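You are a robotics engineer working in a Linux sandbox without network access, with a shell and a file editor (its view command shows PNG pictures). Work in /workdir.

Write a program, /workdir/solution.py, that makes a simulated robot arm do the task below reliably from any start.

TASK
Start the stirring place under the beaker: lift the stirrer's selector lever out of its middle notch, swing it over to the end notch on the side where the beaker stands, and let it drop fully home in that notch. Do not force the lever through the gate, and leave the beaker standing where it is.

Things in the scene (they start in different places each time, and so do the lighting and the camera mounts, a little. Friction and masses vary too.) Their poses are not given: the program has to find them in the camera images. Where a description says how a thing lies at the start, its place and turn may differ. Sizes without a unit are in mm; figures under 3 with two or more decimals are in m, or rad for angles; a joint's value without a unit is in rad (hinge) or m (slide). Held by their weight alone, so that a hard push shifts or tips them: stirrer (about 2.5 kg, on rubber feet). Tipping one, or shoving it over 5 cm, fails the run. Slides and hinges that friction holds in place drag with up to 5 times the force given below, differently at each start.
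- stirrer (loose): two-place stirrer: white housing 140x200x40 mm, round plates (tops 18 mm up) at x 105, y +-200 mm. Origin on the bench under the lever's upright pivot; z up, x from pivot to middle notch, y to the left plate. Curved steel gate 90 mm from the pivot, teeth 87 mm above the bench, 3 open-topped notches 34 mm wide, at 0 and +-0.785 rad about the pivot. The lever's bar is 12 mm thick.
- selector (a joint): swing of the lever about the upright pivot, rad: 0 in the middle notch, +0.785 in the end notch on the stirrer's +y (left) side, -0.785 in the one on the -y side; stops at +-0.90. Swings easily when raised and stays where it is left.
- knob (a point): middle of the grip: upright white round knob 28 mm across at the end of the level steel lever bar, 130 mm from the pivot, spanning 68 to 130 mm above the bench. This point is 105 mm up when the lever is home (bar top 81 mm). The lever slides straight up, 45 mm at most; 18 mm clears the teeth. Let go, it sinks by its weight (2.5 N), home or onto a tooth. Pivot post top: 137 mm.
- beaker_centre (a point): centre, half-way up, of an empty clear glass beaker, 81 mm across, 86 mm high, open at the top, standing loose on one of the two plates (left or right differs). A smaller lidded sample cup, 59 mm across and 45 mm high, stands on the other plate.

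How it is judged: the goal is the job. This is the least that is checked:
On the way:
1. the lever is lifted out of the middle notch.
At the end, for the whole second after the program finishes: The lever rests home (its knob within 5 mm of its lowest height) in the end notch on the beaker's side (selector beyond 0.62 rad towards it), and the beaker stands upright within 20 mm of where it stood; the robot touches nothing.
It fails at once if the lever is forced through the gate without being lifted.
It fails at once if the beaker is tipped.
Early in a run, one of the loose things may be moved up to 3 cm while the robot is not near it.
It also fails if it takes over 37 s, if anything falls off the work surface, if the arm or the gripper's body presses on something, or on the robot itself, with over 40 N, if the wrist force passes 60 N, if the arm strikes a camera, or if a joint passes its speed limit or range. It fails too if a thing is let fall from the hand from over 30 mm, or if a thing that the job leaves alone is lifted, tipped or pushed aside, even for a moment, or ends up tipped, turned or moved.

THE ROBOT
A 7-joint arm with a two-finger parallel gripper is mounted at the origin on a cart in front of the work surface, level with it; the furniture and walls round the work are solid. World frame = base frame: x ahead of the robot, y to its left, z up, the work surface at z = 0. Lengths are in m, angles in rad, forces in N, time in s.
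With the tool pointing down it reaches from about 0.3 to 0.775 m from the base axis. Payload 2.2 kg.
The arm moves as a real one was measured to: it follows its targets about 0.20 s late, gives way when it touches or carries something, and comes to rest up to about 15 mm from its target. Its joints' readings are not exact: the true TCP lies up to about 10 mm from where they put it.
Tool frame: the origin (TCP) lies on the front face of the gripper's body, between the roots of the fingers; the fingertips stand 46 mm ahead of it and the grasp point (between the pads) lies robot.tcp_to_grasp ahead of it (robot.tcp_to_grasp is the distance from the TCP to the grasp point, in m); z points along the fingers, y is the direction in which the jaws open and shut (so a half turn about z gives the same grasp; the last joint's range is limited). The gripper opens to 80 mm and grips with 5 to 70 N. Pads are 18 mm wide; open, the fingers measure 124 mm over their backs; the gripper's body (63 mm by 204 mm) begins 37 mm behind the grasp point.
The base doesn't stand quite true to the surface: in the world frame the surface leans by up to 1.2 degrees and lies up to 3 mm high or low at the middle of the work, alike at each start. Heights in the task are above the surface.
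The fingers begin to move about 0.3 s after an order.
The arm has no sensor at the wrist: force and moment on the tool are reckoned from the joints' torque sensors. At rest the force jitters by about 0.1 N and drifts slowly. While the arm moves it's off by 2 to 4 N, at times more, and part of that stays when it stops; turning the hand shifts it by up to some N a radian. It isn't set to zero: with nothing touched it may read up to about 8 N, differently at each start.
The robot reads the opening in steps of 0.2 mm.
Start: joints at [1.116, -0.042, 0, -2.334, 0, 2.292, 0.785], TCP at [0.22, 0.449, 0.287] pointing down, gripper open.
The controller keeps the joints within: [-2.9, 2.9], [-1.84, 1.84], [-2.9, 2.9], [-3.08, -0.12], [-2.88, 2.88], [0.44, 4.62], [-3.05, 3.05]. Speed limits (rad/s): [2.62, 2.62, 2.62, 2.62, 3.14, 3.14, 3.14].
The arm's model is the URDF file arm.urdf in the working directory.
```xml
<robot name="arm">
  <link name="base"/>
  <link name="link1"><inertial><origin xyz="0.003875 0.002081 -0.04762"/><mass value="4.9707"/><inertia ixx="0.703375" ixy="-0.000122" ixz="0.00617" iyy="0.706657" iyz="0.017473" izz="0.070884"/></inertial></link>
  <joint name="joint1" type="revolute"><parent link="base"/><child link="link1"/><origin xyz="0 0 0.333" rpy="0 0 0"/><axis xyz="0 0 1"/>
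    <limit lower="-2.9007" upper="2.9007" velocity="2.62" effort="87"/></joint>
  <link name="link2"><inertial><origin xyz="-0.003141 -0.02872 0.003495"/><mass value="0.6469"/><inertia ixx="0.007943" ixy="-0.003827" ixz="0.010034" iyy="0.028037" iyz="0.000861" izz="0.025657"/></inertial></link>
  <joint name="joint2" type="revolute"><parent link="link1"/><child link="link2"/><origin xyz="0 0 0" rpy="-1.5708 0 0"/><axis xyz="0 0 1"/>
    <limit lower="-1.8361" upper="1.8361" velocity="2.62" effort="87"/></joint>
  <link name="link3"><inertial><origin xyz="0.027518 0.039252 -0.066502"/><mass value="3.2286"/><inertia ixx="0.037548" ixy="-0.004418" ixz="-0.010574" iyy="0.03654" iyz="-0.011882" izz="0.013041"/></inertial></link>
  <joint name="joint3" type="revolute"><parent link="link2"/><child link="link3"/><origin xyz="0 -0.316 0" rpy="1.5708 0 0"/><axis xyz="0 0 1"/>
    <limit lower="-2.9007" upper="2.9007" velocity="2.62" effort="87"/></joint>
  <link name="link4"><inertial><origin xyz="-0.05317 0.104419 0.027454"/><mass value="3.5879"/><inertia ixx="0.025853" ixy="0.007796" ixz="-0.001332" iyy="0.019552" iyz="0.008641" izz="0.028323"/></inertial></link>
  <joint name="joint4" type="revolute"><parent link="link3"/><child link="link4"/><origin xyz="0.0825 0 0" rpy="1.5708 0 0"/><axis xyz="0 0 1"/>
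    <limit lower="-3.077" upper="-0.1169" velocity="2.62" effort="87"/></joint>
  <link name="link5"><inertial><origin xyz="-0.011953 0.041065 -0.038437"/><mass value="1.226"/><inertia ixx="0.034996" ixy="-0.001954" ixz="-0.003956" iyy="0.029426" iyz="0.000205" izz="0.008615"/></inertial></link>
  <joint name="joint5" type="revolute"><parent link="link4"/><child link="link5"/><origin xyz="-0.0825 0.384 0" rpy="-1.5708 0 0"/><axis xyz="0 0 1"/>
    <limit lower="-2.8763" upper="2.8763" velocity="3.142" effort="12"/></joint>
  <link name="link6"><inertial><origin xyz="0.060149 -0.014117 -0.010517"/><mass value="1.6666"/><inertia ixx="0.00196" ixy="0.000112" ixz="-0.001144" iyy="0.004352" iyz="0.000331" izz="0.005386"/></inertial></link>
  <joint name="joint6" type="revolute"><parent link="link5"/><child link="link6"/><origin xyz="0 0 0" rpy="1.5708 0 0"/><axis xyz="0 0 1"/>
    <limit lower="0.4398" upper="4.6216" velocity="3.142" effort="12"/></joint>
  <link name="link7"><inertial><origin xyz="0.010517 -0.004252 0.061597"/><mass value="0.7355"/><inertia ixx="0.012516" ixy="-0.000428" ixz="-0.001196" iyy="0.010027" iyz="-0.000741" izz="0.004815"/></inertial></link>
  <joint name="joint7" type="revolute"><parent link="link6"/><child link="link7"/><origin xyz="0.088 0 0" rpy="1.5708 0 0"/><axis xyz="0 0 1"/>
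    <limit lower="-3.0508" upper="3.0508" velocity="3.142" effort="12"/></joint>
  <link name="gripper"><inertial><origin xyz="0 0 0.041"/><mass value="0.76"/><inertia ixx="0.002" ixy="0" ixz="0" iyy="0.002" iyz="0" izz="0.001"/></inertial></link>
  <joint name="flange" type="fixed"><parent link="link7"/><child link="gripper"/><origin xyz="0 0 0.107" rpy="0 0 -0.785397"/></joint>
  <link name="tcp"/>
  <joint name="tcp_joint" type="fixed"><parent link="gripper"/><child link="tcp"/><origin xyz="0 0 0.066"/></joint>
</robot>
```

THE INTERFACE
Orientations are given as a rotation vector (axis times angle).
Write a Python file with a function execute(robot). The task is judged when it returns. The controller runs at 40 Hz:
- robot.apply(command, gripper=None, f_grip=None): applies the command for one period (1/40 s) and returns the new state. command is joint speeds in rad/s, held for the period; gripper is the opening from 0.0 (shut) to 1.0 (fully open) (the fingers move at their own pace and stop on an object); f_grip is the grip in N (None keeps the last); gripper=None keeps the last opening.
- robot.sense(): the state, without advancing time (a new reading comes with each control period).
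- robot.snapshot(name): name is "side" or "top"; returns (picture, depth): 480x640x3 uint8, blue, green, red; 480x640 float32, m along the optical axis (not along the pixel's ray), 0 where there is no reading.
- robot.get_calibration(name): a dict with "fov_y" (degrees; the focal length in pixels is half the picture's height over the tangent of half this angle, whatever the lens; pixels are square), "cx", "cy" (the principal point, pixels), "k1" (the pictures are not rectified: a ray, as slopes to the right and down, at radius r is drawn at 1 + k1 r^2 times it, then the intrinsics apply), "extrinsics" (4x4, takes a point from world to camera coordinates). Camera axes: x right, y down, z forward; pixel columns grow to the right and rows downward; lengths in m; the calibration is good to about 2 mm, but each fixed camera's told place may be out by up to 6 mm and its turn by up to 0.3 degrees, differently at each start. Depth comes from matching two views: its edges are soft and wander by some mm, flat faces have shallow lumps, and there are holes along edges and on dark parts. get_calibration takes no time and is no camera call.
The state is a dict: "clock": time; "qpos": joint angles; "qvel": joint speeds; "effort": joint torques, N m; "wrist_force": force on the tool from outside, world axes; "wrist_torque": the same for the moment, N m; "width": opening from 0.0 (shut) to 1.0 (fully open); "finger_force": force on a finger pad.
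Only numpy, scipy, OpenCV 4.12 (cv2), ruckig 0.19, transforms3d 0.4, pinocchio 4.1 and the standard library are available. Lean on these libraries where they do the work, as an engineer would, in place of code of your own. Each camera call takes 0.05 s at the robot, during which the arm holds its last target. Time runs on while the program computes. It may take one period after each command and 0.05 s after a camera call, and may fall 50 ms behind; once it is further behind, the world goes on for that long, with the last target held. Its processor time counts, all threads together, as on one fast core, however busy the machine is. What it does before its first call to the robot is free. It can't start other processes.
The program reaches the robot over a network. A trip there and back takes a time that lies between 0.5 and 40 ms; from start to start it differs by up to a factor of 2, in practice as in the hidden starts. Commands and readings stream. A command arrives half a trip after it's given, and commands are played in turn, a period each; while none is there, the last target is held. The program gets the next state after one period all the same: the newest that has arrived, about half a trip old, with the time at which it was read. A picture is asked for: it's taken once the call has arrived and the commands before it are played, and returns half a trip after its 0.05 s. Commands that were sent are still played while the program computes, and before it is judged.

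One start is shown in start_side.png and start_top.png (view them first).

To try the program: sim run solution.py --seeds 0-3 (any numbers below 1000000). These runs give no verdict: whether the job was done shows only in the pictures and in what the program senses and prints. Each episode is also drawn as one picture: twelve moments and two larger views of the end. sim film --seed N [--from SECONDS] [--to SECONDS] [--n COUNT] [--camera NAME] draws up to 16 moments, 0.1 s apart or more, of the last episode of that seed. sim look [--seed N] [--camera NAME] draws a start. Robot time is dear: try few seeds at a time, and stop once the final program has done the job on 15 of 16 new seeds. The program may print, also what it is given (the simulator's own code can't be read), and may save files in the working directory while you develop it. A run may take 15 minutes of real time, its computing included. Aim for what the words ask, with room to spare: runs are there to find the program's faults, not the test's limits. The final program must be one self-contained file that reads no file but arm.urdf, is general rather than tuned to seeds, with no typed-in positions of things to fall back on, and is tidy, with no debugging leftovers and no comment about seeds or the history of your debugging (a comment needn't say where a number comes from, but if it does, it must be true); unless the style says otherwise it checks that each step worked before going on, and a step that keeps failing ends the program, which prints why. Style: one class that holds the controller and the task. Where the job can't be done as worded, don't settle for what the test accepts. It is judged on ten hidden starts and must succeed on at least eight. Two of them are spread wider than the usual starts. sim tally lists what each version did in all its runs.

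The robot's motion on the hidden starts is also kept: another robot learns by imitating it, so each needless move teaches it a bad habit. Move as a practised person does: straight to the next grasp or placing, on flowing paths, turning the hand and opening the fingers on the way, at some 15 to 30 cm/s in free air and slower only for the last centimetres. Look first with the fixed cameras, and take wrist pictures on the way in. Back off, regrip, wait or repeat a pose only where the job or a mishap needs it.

View /workdir/start_side.png

View /workdir/start_top.png

```bash
cd /workdir; ls -la; sim --help; sim run --help; sim look --help; sim film --help; nproc; python -V
```

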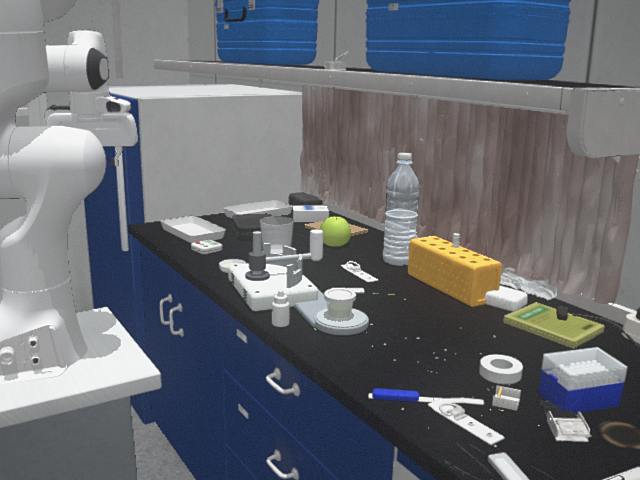

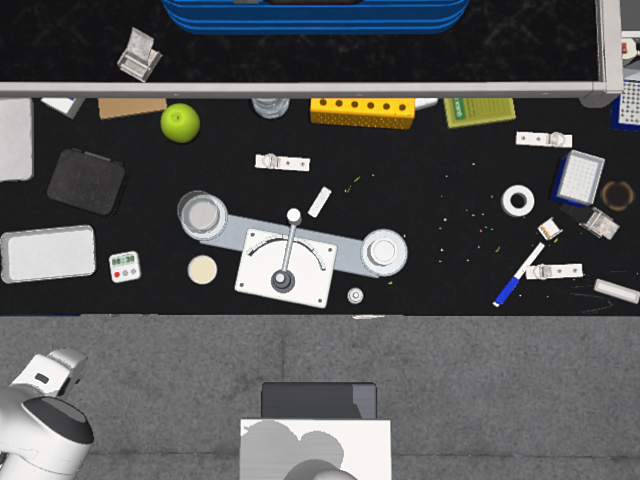

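```text
total 908
drwxr-xr-x  3 agent agent   4096 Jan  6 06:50 .
drwxr-xr-x 23 root  root    4096 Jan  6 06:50 ..
-rw-r--r--  1 agent agent   3567 Jan  1  1970 arm.urdf
drwxr-xr-x  2 agent agent   4096 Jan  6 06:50 pics
-rw-r--r--  1 agent agent 497312 Jan  1  1970 start_side.png
-rw-r--r--  1 agent agent 411462 Jan  1  1970 start_top.png
usage: sim [-h] {run,look,film,tally} ...

positional arguments:
  {run,look,film,tally}

options:
  -h, --help            show this help message and exit
usage: sim run [-h] [--seeds SEEDS] [--film] program

positional arguments:
  program

options:
  -h, --help     show this help message and exit
  --seeds SEEDS
  --film
usage: sim look [-h] [--seed SEED] [--camera CAMERA]

options:
  -h, --help       show this help message and exit
  --seed SEED
  --camera CAMERA
usage: sim film [-h] [--seed SEED] [--from START] [--to STOP] [--n N]
                [--camera CAMERA]

options:
  -h, --help       show this help message and exit
  --seed SEED
  --from START
  --to STOP
  --n N
  --camera CAMERA
4
Python 3.13.15
```

```bash
cd /workdir; mkdir -p dev data; cat > dev/cap.py <<'E'
import numpy as np, pickle, time, os
def execute(robot):
    d={}
    s=robot.sense(); print(s, robot.tcp_to_grasp)
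    for n in ("top","side"):
        d[n]=robot.snapshot(n); d[n+"_cal"]=robot.get_calibration(n)
        print(d[n+"_cal"])
    d["top2"]=robot.snapshot("top"); d["side2"]=robot.snapshot("side")
    print(robot.sense()["clock"], [a for a in dir(robot) if not a.startswith('_')])
    k=len(os.listdir("/workdir/data"))
    pickle.dump(d,open(f"/workdir/data/c{k}_{int(time.time()*1000)%100000}.pkl","wb"))
E
time sim run dev/cap.py --seeds 0-3; ls data pics
```

```text
seed 0: ran (1.52 s)
  peaks (forces smoothed over 0.04 s; joint_speed as a share of its limit): {'wrist_N': 0.02, 'joint_speed': 0.0}
  printed:
    {'clock': 0.0, 'qpos': array([ 1.11589825e+00, -4.05526520e-02,  4.48026318e-05, -2.33363294e+00,
           -2.04729982e-07,  2.29231682e+00,  7.85403479e-01]), 'qvel': array([-1.31409704e-03, -2.92024114e-04, -1.31235582e-03, -3.52179729e-04,
            4.66244255e-04,  2.15519927e-03, -5.07132793e-05]), 'effort': array([  0.2412973 , -27.51949698,   0.2010498 ,  20.93362254,
             0.59546605,   1.98494236,  -0.10119533]), 'wrist_force': array([ 1.47068901,  1.42239973, -2.29294035]), 'wrist_torque': array([ 0.17050099, -0.33987029, -0.10237148]), 'finger_force': 0.0, 'width': 0.9997267080745342} 0.0374
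    {'fov_y': 40.88951372774392, 'cx': 316.5120774291069, 'cy': 242.35297686946484, 'k1': 0.03750409250937079, 'extrinsics': array([[ 0.00268809, -0.99996005,  0.00852485,  0.00603084],
           [-0.99086767, -0.00381271, -0.134784  ,  0.543153  ],
           [ 0.13481111, -0.00808469, -0.99083833,  1.33227158],
           [ 0.        ,  0.        ,  0.        ,  1.        ]])}
    {'fov_y': 40.51813056794789, 'cx': 314.5758378927894, 'cy': 250.47903541952385, 'k1': -0.08466363730528605, 'extrinsics': array([[ 0.83389664, -0.55120051, -0.02818498, -0.44128298],
           [-0.1896423 , -0.23819877, -0.95252146,  0.18147284],
           [ 0.51831669,  0.79964951, -0.30316409,  1.08732079],
           [ 0.        ,  0.        ,  0.        ,  1.        ]])}
    0.2167 ['Unreachable', 'apply', 'get_calibration', 'sense', 'snapshot', 'tcp_to_grasp']
seed 1: ran (1.52 s)
  peaks (forces smoothed over 0.04 s; joint_speed as a share of its limit): {'wrist_N': 0.02, 'joint_speed': 0.0}
  printed:
    {'clock': 0.0, 'qpos': array([ 1.11590039e+00, -4.05506871e-02,  4.18125744e-05, -2.33363508e+00,
            4.00935611e-07,  2.29232249e+00,  7.85399241e-01]), 'qvel': array([-0.00112654,  0.0001843 ,  0.00113465,  0.00075738,  0.00062724,
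            0.00118165,  0.00031674]), 'effort': array([  0.35737804, -27.00419032,   0.32880233,  21.86630082,
             0.42545289,   2.69447294,  -0.12558366]), 'wrist_force': array([-0.17614428, -2.35723658, -0.61827963]), 'wrist_torque': array([-0.09894548,  0.03351041, -0.12193534]), 'finger_force': 0.0, 'width': 0.9997267080745342} 0.0374
    {'fov_y': 40.88951372774392, 'cx': 316.5120774291069, 'cy': 242.35297686946484, 'k1': 0.03750409250937079, 'extrinsics': array([[-1.90952633e-02, -9.99757317e-01,  1.09853540e-02,
            -2.63662397e-04],
           [-9.93703934e-01,  1.77641424e-02, -1.10620641e-01,
             5.09528525e-01],
           [ 1.10398650e-01, -1.30285197e-02, -9.93801990e-01,
             1.34075372e+00],
           [ 0.00000000e+00,  0.00000000e+00,  0.00000000e+00,
             1.00000000e+00]])}
    {'fov_y': 40.51813056794789, 'cx': 314.5758378927894, 'cy': 250.47903541952385, 'k1': -0.08466363730528605, 'extrinsics': array([[ 0.83922085, -0.54356359, -0.01571596, -0.45018417],
           [-0.19465116, -0.27328979, -0.94203164,  0.16451352],
           [ 0.50775909,  0.79363173, -0.33515577,  1.08942148],
           [ 0.        ,  0.        ,  0.        ,  1.        ]])}
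    0.2167 ['Unreachable', 'apply', 'get_calibration', 'sense', 'snapshot', 'tcp_to_grasp']
seed 2: ran (1.52 s)
  peaks (forces smoothed over 0.04 s; joint_speed as a share of its limit): {'wrist_N': 0.02, 'joint_speed': 0.0}
  printed:
    {'clock': 0.0, 'qpos': array([ 1.11590328e+00, -4.05506137e-02,  4.31915356e-05, -2.33363314e+00,
           -1.93173094e-06,  2.29232421e+00,  7.85400670e-01]), 'qvel': array([ 7.68012704e-04,  6.96032098e-04,  5.18486554e-04, -1.28722348e-03,
            4.68911353e-04,  5.27212438e-04, -7.97269796e-05]), 'effort': array([-2.35221319e-01, -2.77294724e+01, -2.67436007e-01,  2.18008058e+01,
            3.42354630e-01,  2.48027920e+00, -1.97965543e-02]), 'wrist_force': array([-0.12251424, -0.07507186, -2.23419131]), 'wrist_torque': array([ 0.09481293,  0.14456684, -0.01195176]), 'finger_force': 0.0, 'width': 0.9997267080745342} 0.0374
    {'fov_y': 40.88951372774392, 'cx': 316.5120774291069, 'cy': 242.35297686946484, 'k1': 0.03750409250937079, 'extrinsics': array([[-2.92226391e-02, -9.99572907e-01, -2.00999647e-04,
             1.11793727e-02],
           [-9.90971594e-01,  2.89975005e-02, -1.30898609e-01,
             5.27354570e-01],
           [ 1.30848531e-01, -3.62601786e-03, -9.91395740e-01,
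             1.36055393e+00],
           [ 0.00000000e+00,  0.00000000e+00,  0.00000000e+00,
             1.00000000e+00]])}
    {'fov_y': 40.51813056794789, 'cx': 314.5758378927894, 'cy': 250.47903541952385, 'k1': -0.08466363730528605, 'extrinsics': array([[ 0.84334687, -0.53681028, -0.02451088, -0.44498034],
           [-0.18114618, -0.24105162, -0.95345696,  0.20160093],
           [ 0.50591711,  0.80853499, -0.30053126,  1.08734198],
           [ 0.        ,  0.        ,  0.        ,  1.        ]])}
    0.2167 ['Unreachable', 'apply', 'get_calibration', 'sense', 'snapshot', 'tcp_to_grasp']
seed 3: ran (1.52 s)
  peaks (forces smoothed over 0.04 s; joint_speed as a share of its limit): {'wrist_N': 0.02, 'joint_speed': 0.0}
  printed:
    {'clock': 0.0, 'qpos': array([ 1.11590120e+00, -4.05509995e-02,  4.10500790e-05, -2.33363339e+00,
            3.28658903e-06,  2.29232136e+00,  7.85401346e-01]), 'qvel': array([ 9.85217639e-05,  9.49165233e-04, -5.03252047e-04, -9.88597639e-04,
           -1.52475056e-04, -5.72300758e-04, -2.46985745e-04]), 'effort': array([ 1.08844081e-01, -2.58399353e+01,  6.42050913e-02,  1.97950146e+01,
            5.17627728e-01,  1.94652455e+00, -1.40886870e-02]), 'wrist_force': array([0.97578114, 0.65979859, 1.387522  ]), 'wrist_torque': array([ 0.084086  , -0.10043174, -0.01806941]), 'finger_force': 0.0, 'width': 0.9997267080745342} 0.0374
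    {'fov_y': 40.88951372774392, 'cx': 316.5120774291069, 'cy': 242.35297686946484, 'k1': 0.03750409250937079, 'extrinsics': array([[-0.01242753, -0.99992009,  0.00231636,  0.00155926],
           [-0.99296814,  0.01206832, -0.11776517,  0.52390835],
           [ 0.1177278 , -0.0037636 , -0.99303877,  1.36040487],
           [ 0.        ,  0.        ,  0.        ,  1.        ]])}
    {'fov_y': 40.51813056794789, 'cx': 314.5758378927894, 'cy': 250.47903541952385, 'k1': -0.08466363730528605, 'extrinsics': array([[ 0.84435375, -0.53525874,  0.02376612, -0.44947485],
           [-0.15157392, -0.28117806, -0.94760975,  0.1527415 ],
           [ 0.51389891,  0.79651553, -0.31854501,  1.09761485],
           [ 0.        ,  0.        ,  0.        ,  1.        ]])}
    0.2167 ['Unreachable', 'apply', 'get_calibration', 'sense', 'snapshot', 'tcp_to_grasp']
4 run
data:
c0_37121.pkl
c1_37141.pkl
c2_37188.pkl
c3_37202.pkl

pics:

real	0m7.411s
user	0m0.023s
sys	0m0.008s
```

```bash
cd /workdir; cat > dev/view.py <<'E'
import numpy as np, pickle, glob, cv2, sys
fs=sorted(glob.glob('data/c*.pkl'),key=lambda f:int(f.split('/c')[1].split('_')[0]))
rows=[]
for f in fs[:4]:
    d=pickle.load(open(f,'rb'))
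    rows.append(np.hstack([d['top'][0],d['side'][0]]))
cv2.imwrite('pics/a.png',np.vstack(rows))
def cloud(dep,c):
    f=240/np.tan(np.radians(c['fov_y'])/2)
    v,u=np.mgrid[:480,:640]
    x=(u-c['cx'])/f;y=(v-c['cy'])/f
    a,b=x.copy(),y.copy()
    for _ in range(6):
        s=1+c['k1']*(a*a+b*b);a=x/s;b=y/s
    P=np.stack([a*dep,b*dep,dep],-1)
    T=np.linalg.inv(c['extrinsics'])
    return P@T[:3,:3].T+T[:3,3]
rows=[]
for f in fs[:4]:
    d=pickle.load(open(f,'rb'))
    P=cloud(d['top'][1],d['top_cal'])
    z=cv2.applyColorMap(np.clip((P[...,2]+.02)/.17*255,0,255).astype(np.uint8),cv2.COLORMAP_TURBO); z[d['top'][1]==0]=0
    s=(slice(150,330),slice(160,480))
    rows.append(cv2.resize(np.hstack([d['top'][0][s],z[s]]),None,fx=2.8,fy=2.8,interpolation=cv2.INTER_CUBIC))
cv2.imwrite('pics/b.png',np.vstack(rows))
E
python dev/view.py
```

View /workdir/pics/a.png

View /workdir/pics/b.png

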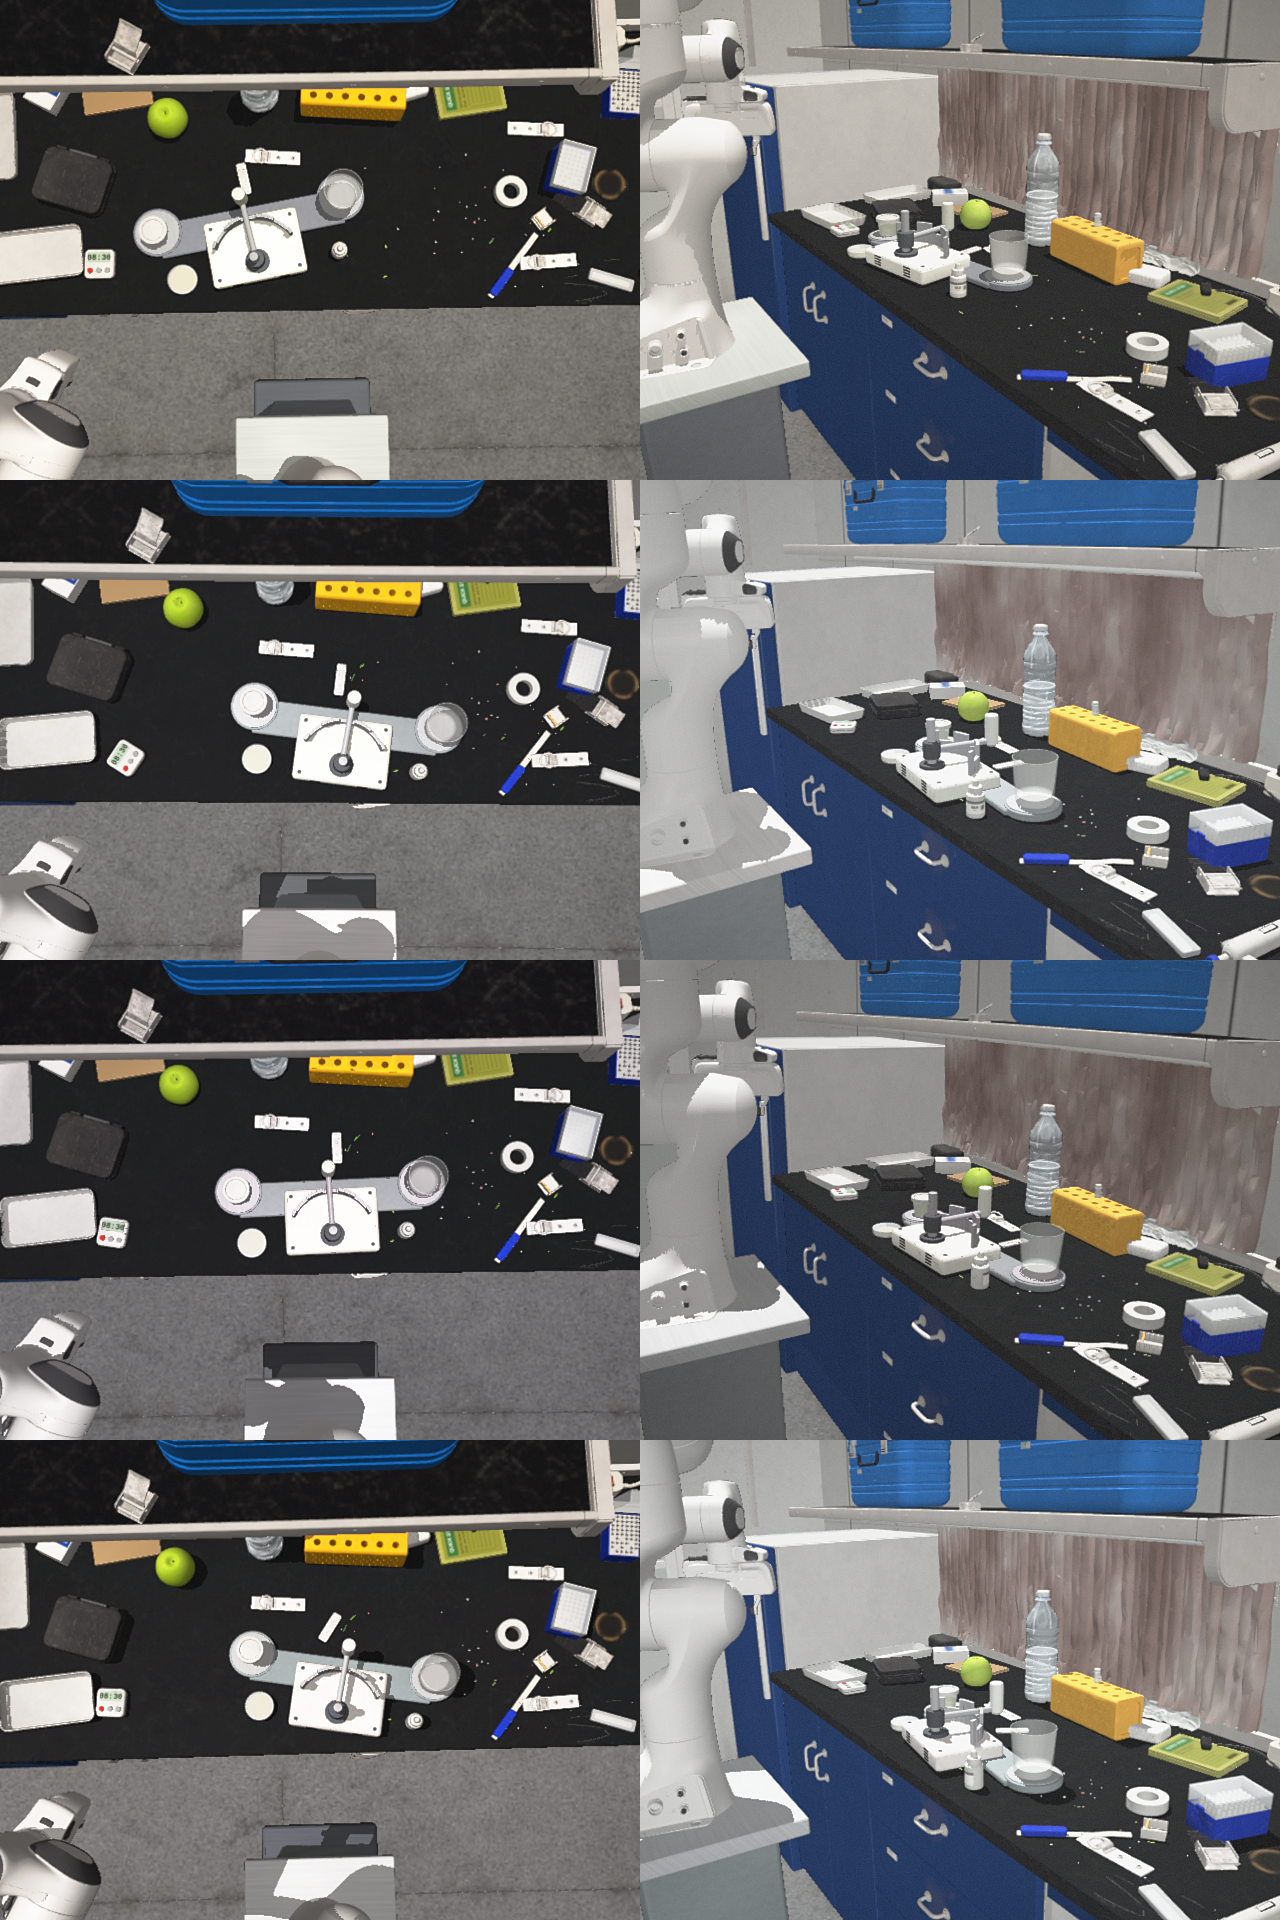

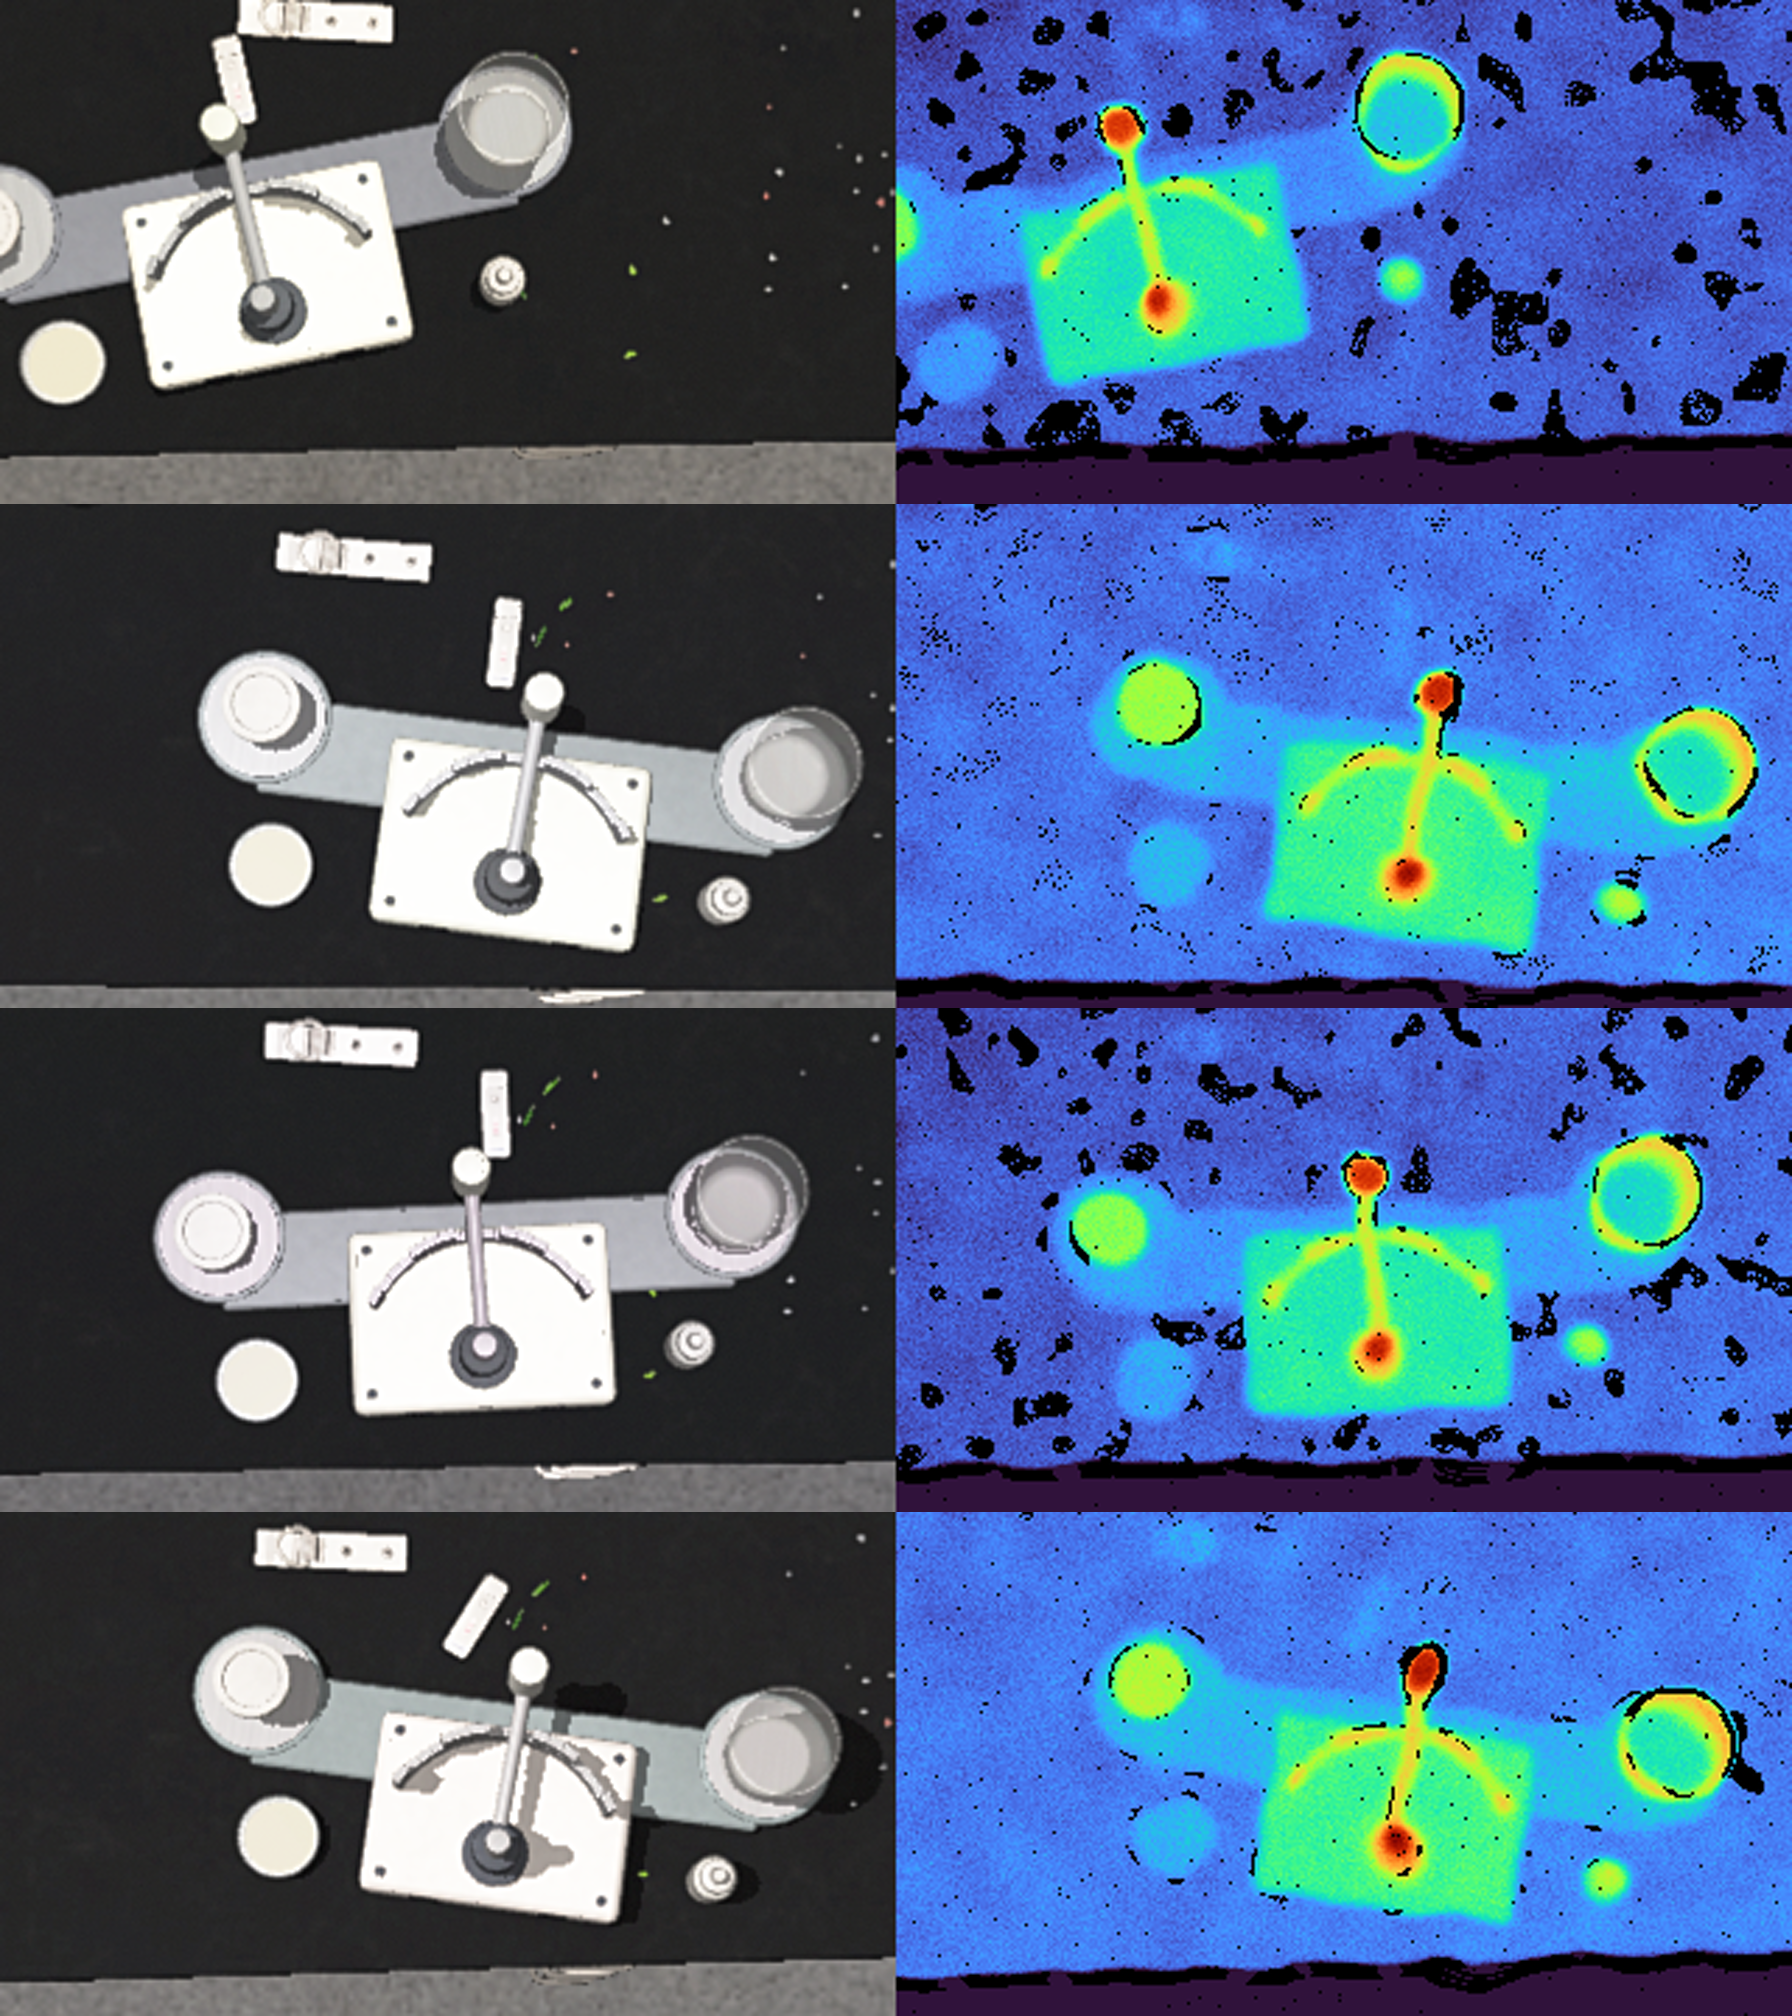

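```bash
cd /workdir; cat > dev/util.py <<'E'
import numpy as np, pickle, glob, cv2
def files(p='c'): return sorted(glob.glob(f'/workdir/data/{p}*.pkl'),key=lambda f:int(f.split('/')[-1][1:].split('_')[0]))
def load(f): return pickle.load(open(f,'rb'))
def cloud(dep,c):
    f=240/np.tan(np.radians(c['fov_y'])/2)
    v,u=np.mgrid[:480,:640]
    x=(u-c['cx'])/f;y=(v-c['cy'])/f
    a,b=x.copy(),y.copy()
    for _ in range(6):
        s=1+c['k1']*(a*a+b*b);a=x/s;b=y/s
    P=np.stack([a*dep,b*dep,dep],-1)
    T=np.linalg.inv(c['extrinsics'])
    return P@T[:3,:3].T+T[:3,3]
E
cat > dev/geo.py <<'E'
from util import *
for f in files():
    d=load(f)
    for n in ('top','side'):
        P=cloud(d[n][1],d[n+'_cal']); ok=d[n][1]>0
        Q=P[ok&(abs(P[...,2])<.03)&(P[...,0]>.4)&(P[...,0]<.8)&(abs(P[...,1])<.45)&(d[n][0].max(2)<60)]
        A=np.c_[Q[:,0]-.55,Q[:,1],np.ones(len(Q))]; w=np.ones(len(Q),bool)
        for _ in range(4):
            c=np.linalg.lstsq(A[w],Q[w,2],rcond=None)[0]; r=Q[:,2]-A@c; w=abs(r)<2.5*r[w].std()
        S=P[ok&(P[...,2]>.3)&(P[...,0]>.5)&(abs(P[...,1])<.3)&(P[...,2]<.6)]
        e=S[S[:,0]<np.percentile(S[:,0],5)]
        dd=(d[n][1]-d[n+'2'][1])[ok&(d[n+'2'][1]>0)&(abs(P[...,2])<.1)]
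        print(n,np.linalg.inv(d[n+'_cal']['extrinsics'])[:3,3].round(3),c.round(4),r[w].std().round(4),'shelf',e.mean(0).round(3),e[:,2].min().round(3),'rep',np.median(abs(dd)))
        K=P[ok&(P[...,2]>.115)&(P[...,2]<.15)&(P[...,0]>.4)&(P[...,0]<.7)&(abs(P[...,1])<.2)]
        m=K[:,0].mean()
        print('   knob',np.median(K[K[:,0]>m],0).round(4),'post',np.median(K[K[:,0]<m],0).round(4))
d=load(files()[0])
ims=[]
for f in files()[:2]:
    d=load(f);P=cloud(d['side'][1],d['side_cal'])
    z=cv2.applyColorMap(np.clip((d['side'][1]-1.1)/.5*255,0,255).astype(np.uint8),cv2.COLORMAP_TURBO); z[d['side'][1]==0]=0
    s=(slice(180,350),slice(200,430))
    ims.append(cv2.resize(np.hstack([d['side'][0][s],z[s]]),None,fx=4,fy=4,interpolation=cv2.INTER_CUBIC))
cv2.imwrite('/workdir/pics/b.png',np.vstack(ims))
E
cd dev; python geo.py
```

View /workdir/pics/b.png

```text
top [0.358 0.008 1.389] [-0.0137 -0.0027 -0.0029] 0.0032 shelf [ 0.707 -0.047  0.439] 0.412 rep 0.0031306744
   knob [0.597  0.1427 0.124 ] post [0.471  0.1163 0.1286]
side [-0.143 -1.064  0.513] [-0.0147 -0.0065 -0.0028] 0.0019 shelf [ 0.711 -0.087  0.432] 0.418 rep 0.0029358268
   knob [0.6033 0.1314 0.1178] post [0.4806 0.1076 0.1223]
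top [0.359 0.019 1.393] [-0.0117 -0.0059  0.0045] 0.0032 shelf [ 0.713 -0.017  0.445] 0.417 rep 0.0031049252
   knob [ 0.5818 -0.0642  0.1288] post [ 0.4527 -0.0426  0.132 ]
side [-0.161 -1.069  0.49 ] [-0.0128 -0.0016 -0.0015] 0.0018 shelf [ 0.707 -0.055  0.43 ] 0.418 rep 0.0028368235
   knob [ 0.573  -0.0699  0.1202] post [ 0.4475 -0.0431  0.1233]
top [0.36  0.    1.413] [-0.0111 -0.0104 -0.0005] 0.0033 shelf [0.712 0.009 0.442] 0.416 rep 0.0031855106
   knob [ 0.579  -0.0284  0.125 ] post [ 0.4542 -0.0338  0.1289]
side [-0.161 -1.072  0.505] [-0.0089 -0.0114 -0.0043] 0.0017 shelf [ 0.712 -0.086  0.43 ] 0.415 rep 0.0029218793
   knob [ 0.5831 -0.0274  0.1195] post [ 0.46   -0.0294  0.1223]
top [3.450e-01 1.000e-03 1.418e+00] [-0.0096 -0.0042  0.0062] 0.0032 shelf [0.714 0.011 0.448] 0.423 rep 0.0031756163
   knob [ 0.5862 -0.0697  0.133 ] post [ 0.4622 -0.0469  0.132 ]
side [-0.138 -1.069  0.508] [-0.0071 -0.0026  0.0037] 0.002 shelf [ 0.71  -0.045  0.441] 0.424 rep 0.00289464
   knob [ 0.583  -0.0752  0.1245] post [ 0.4604 -0.0382  0.1273]
```

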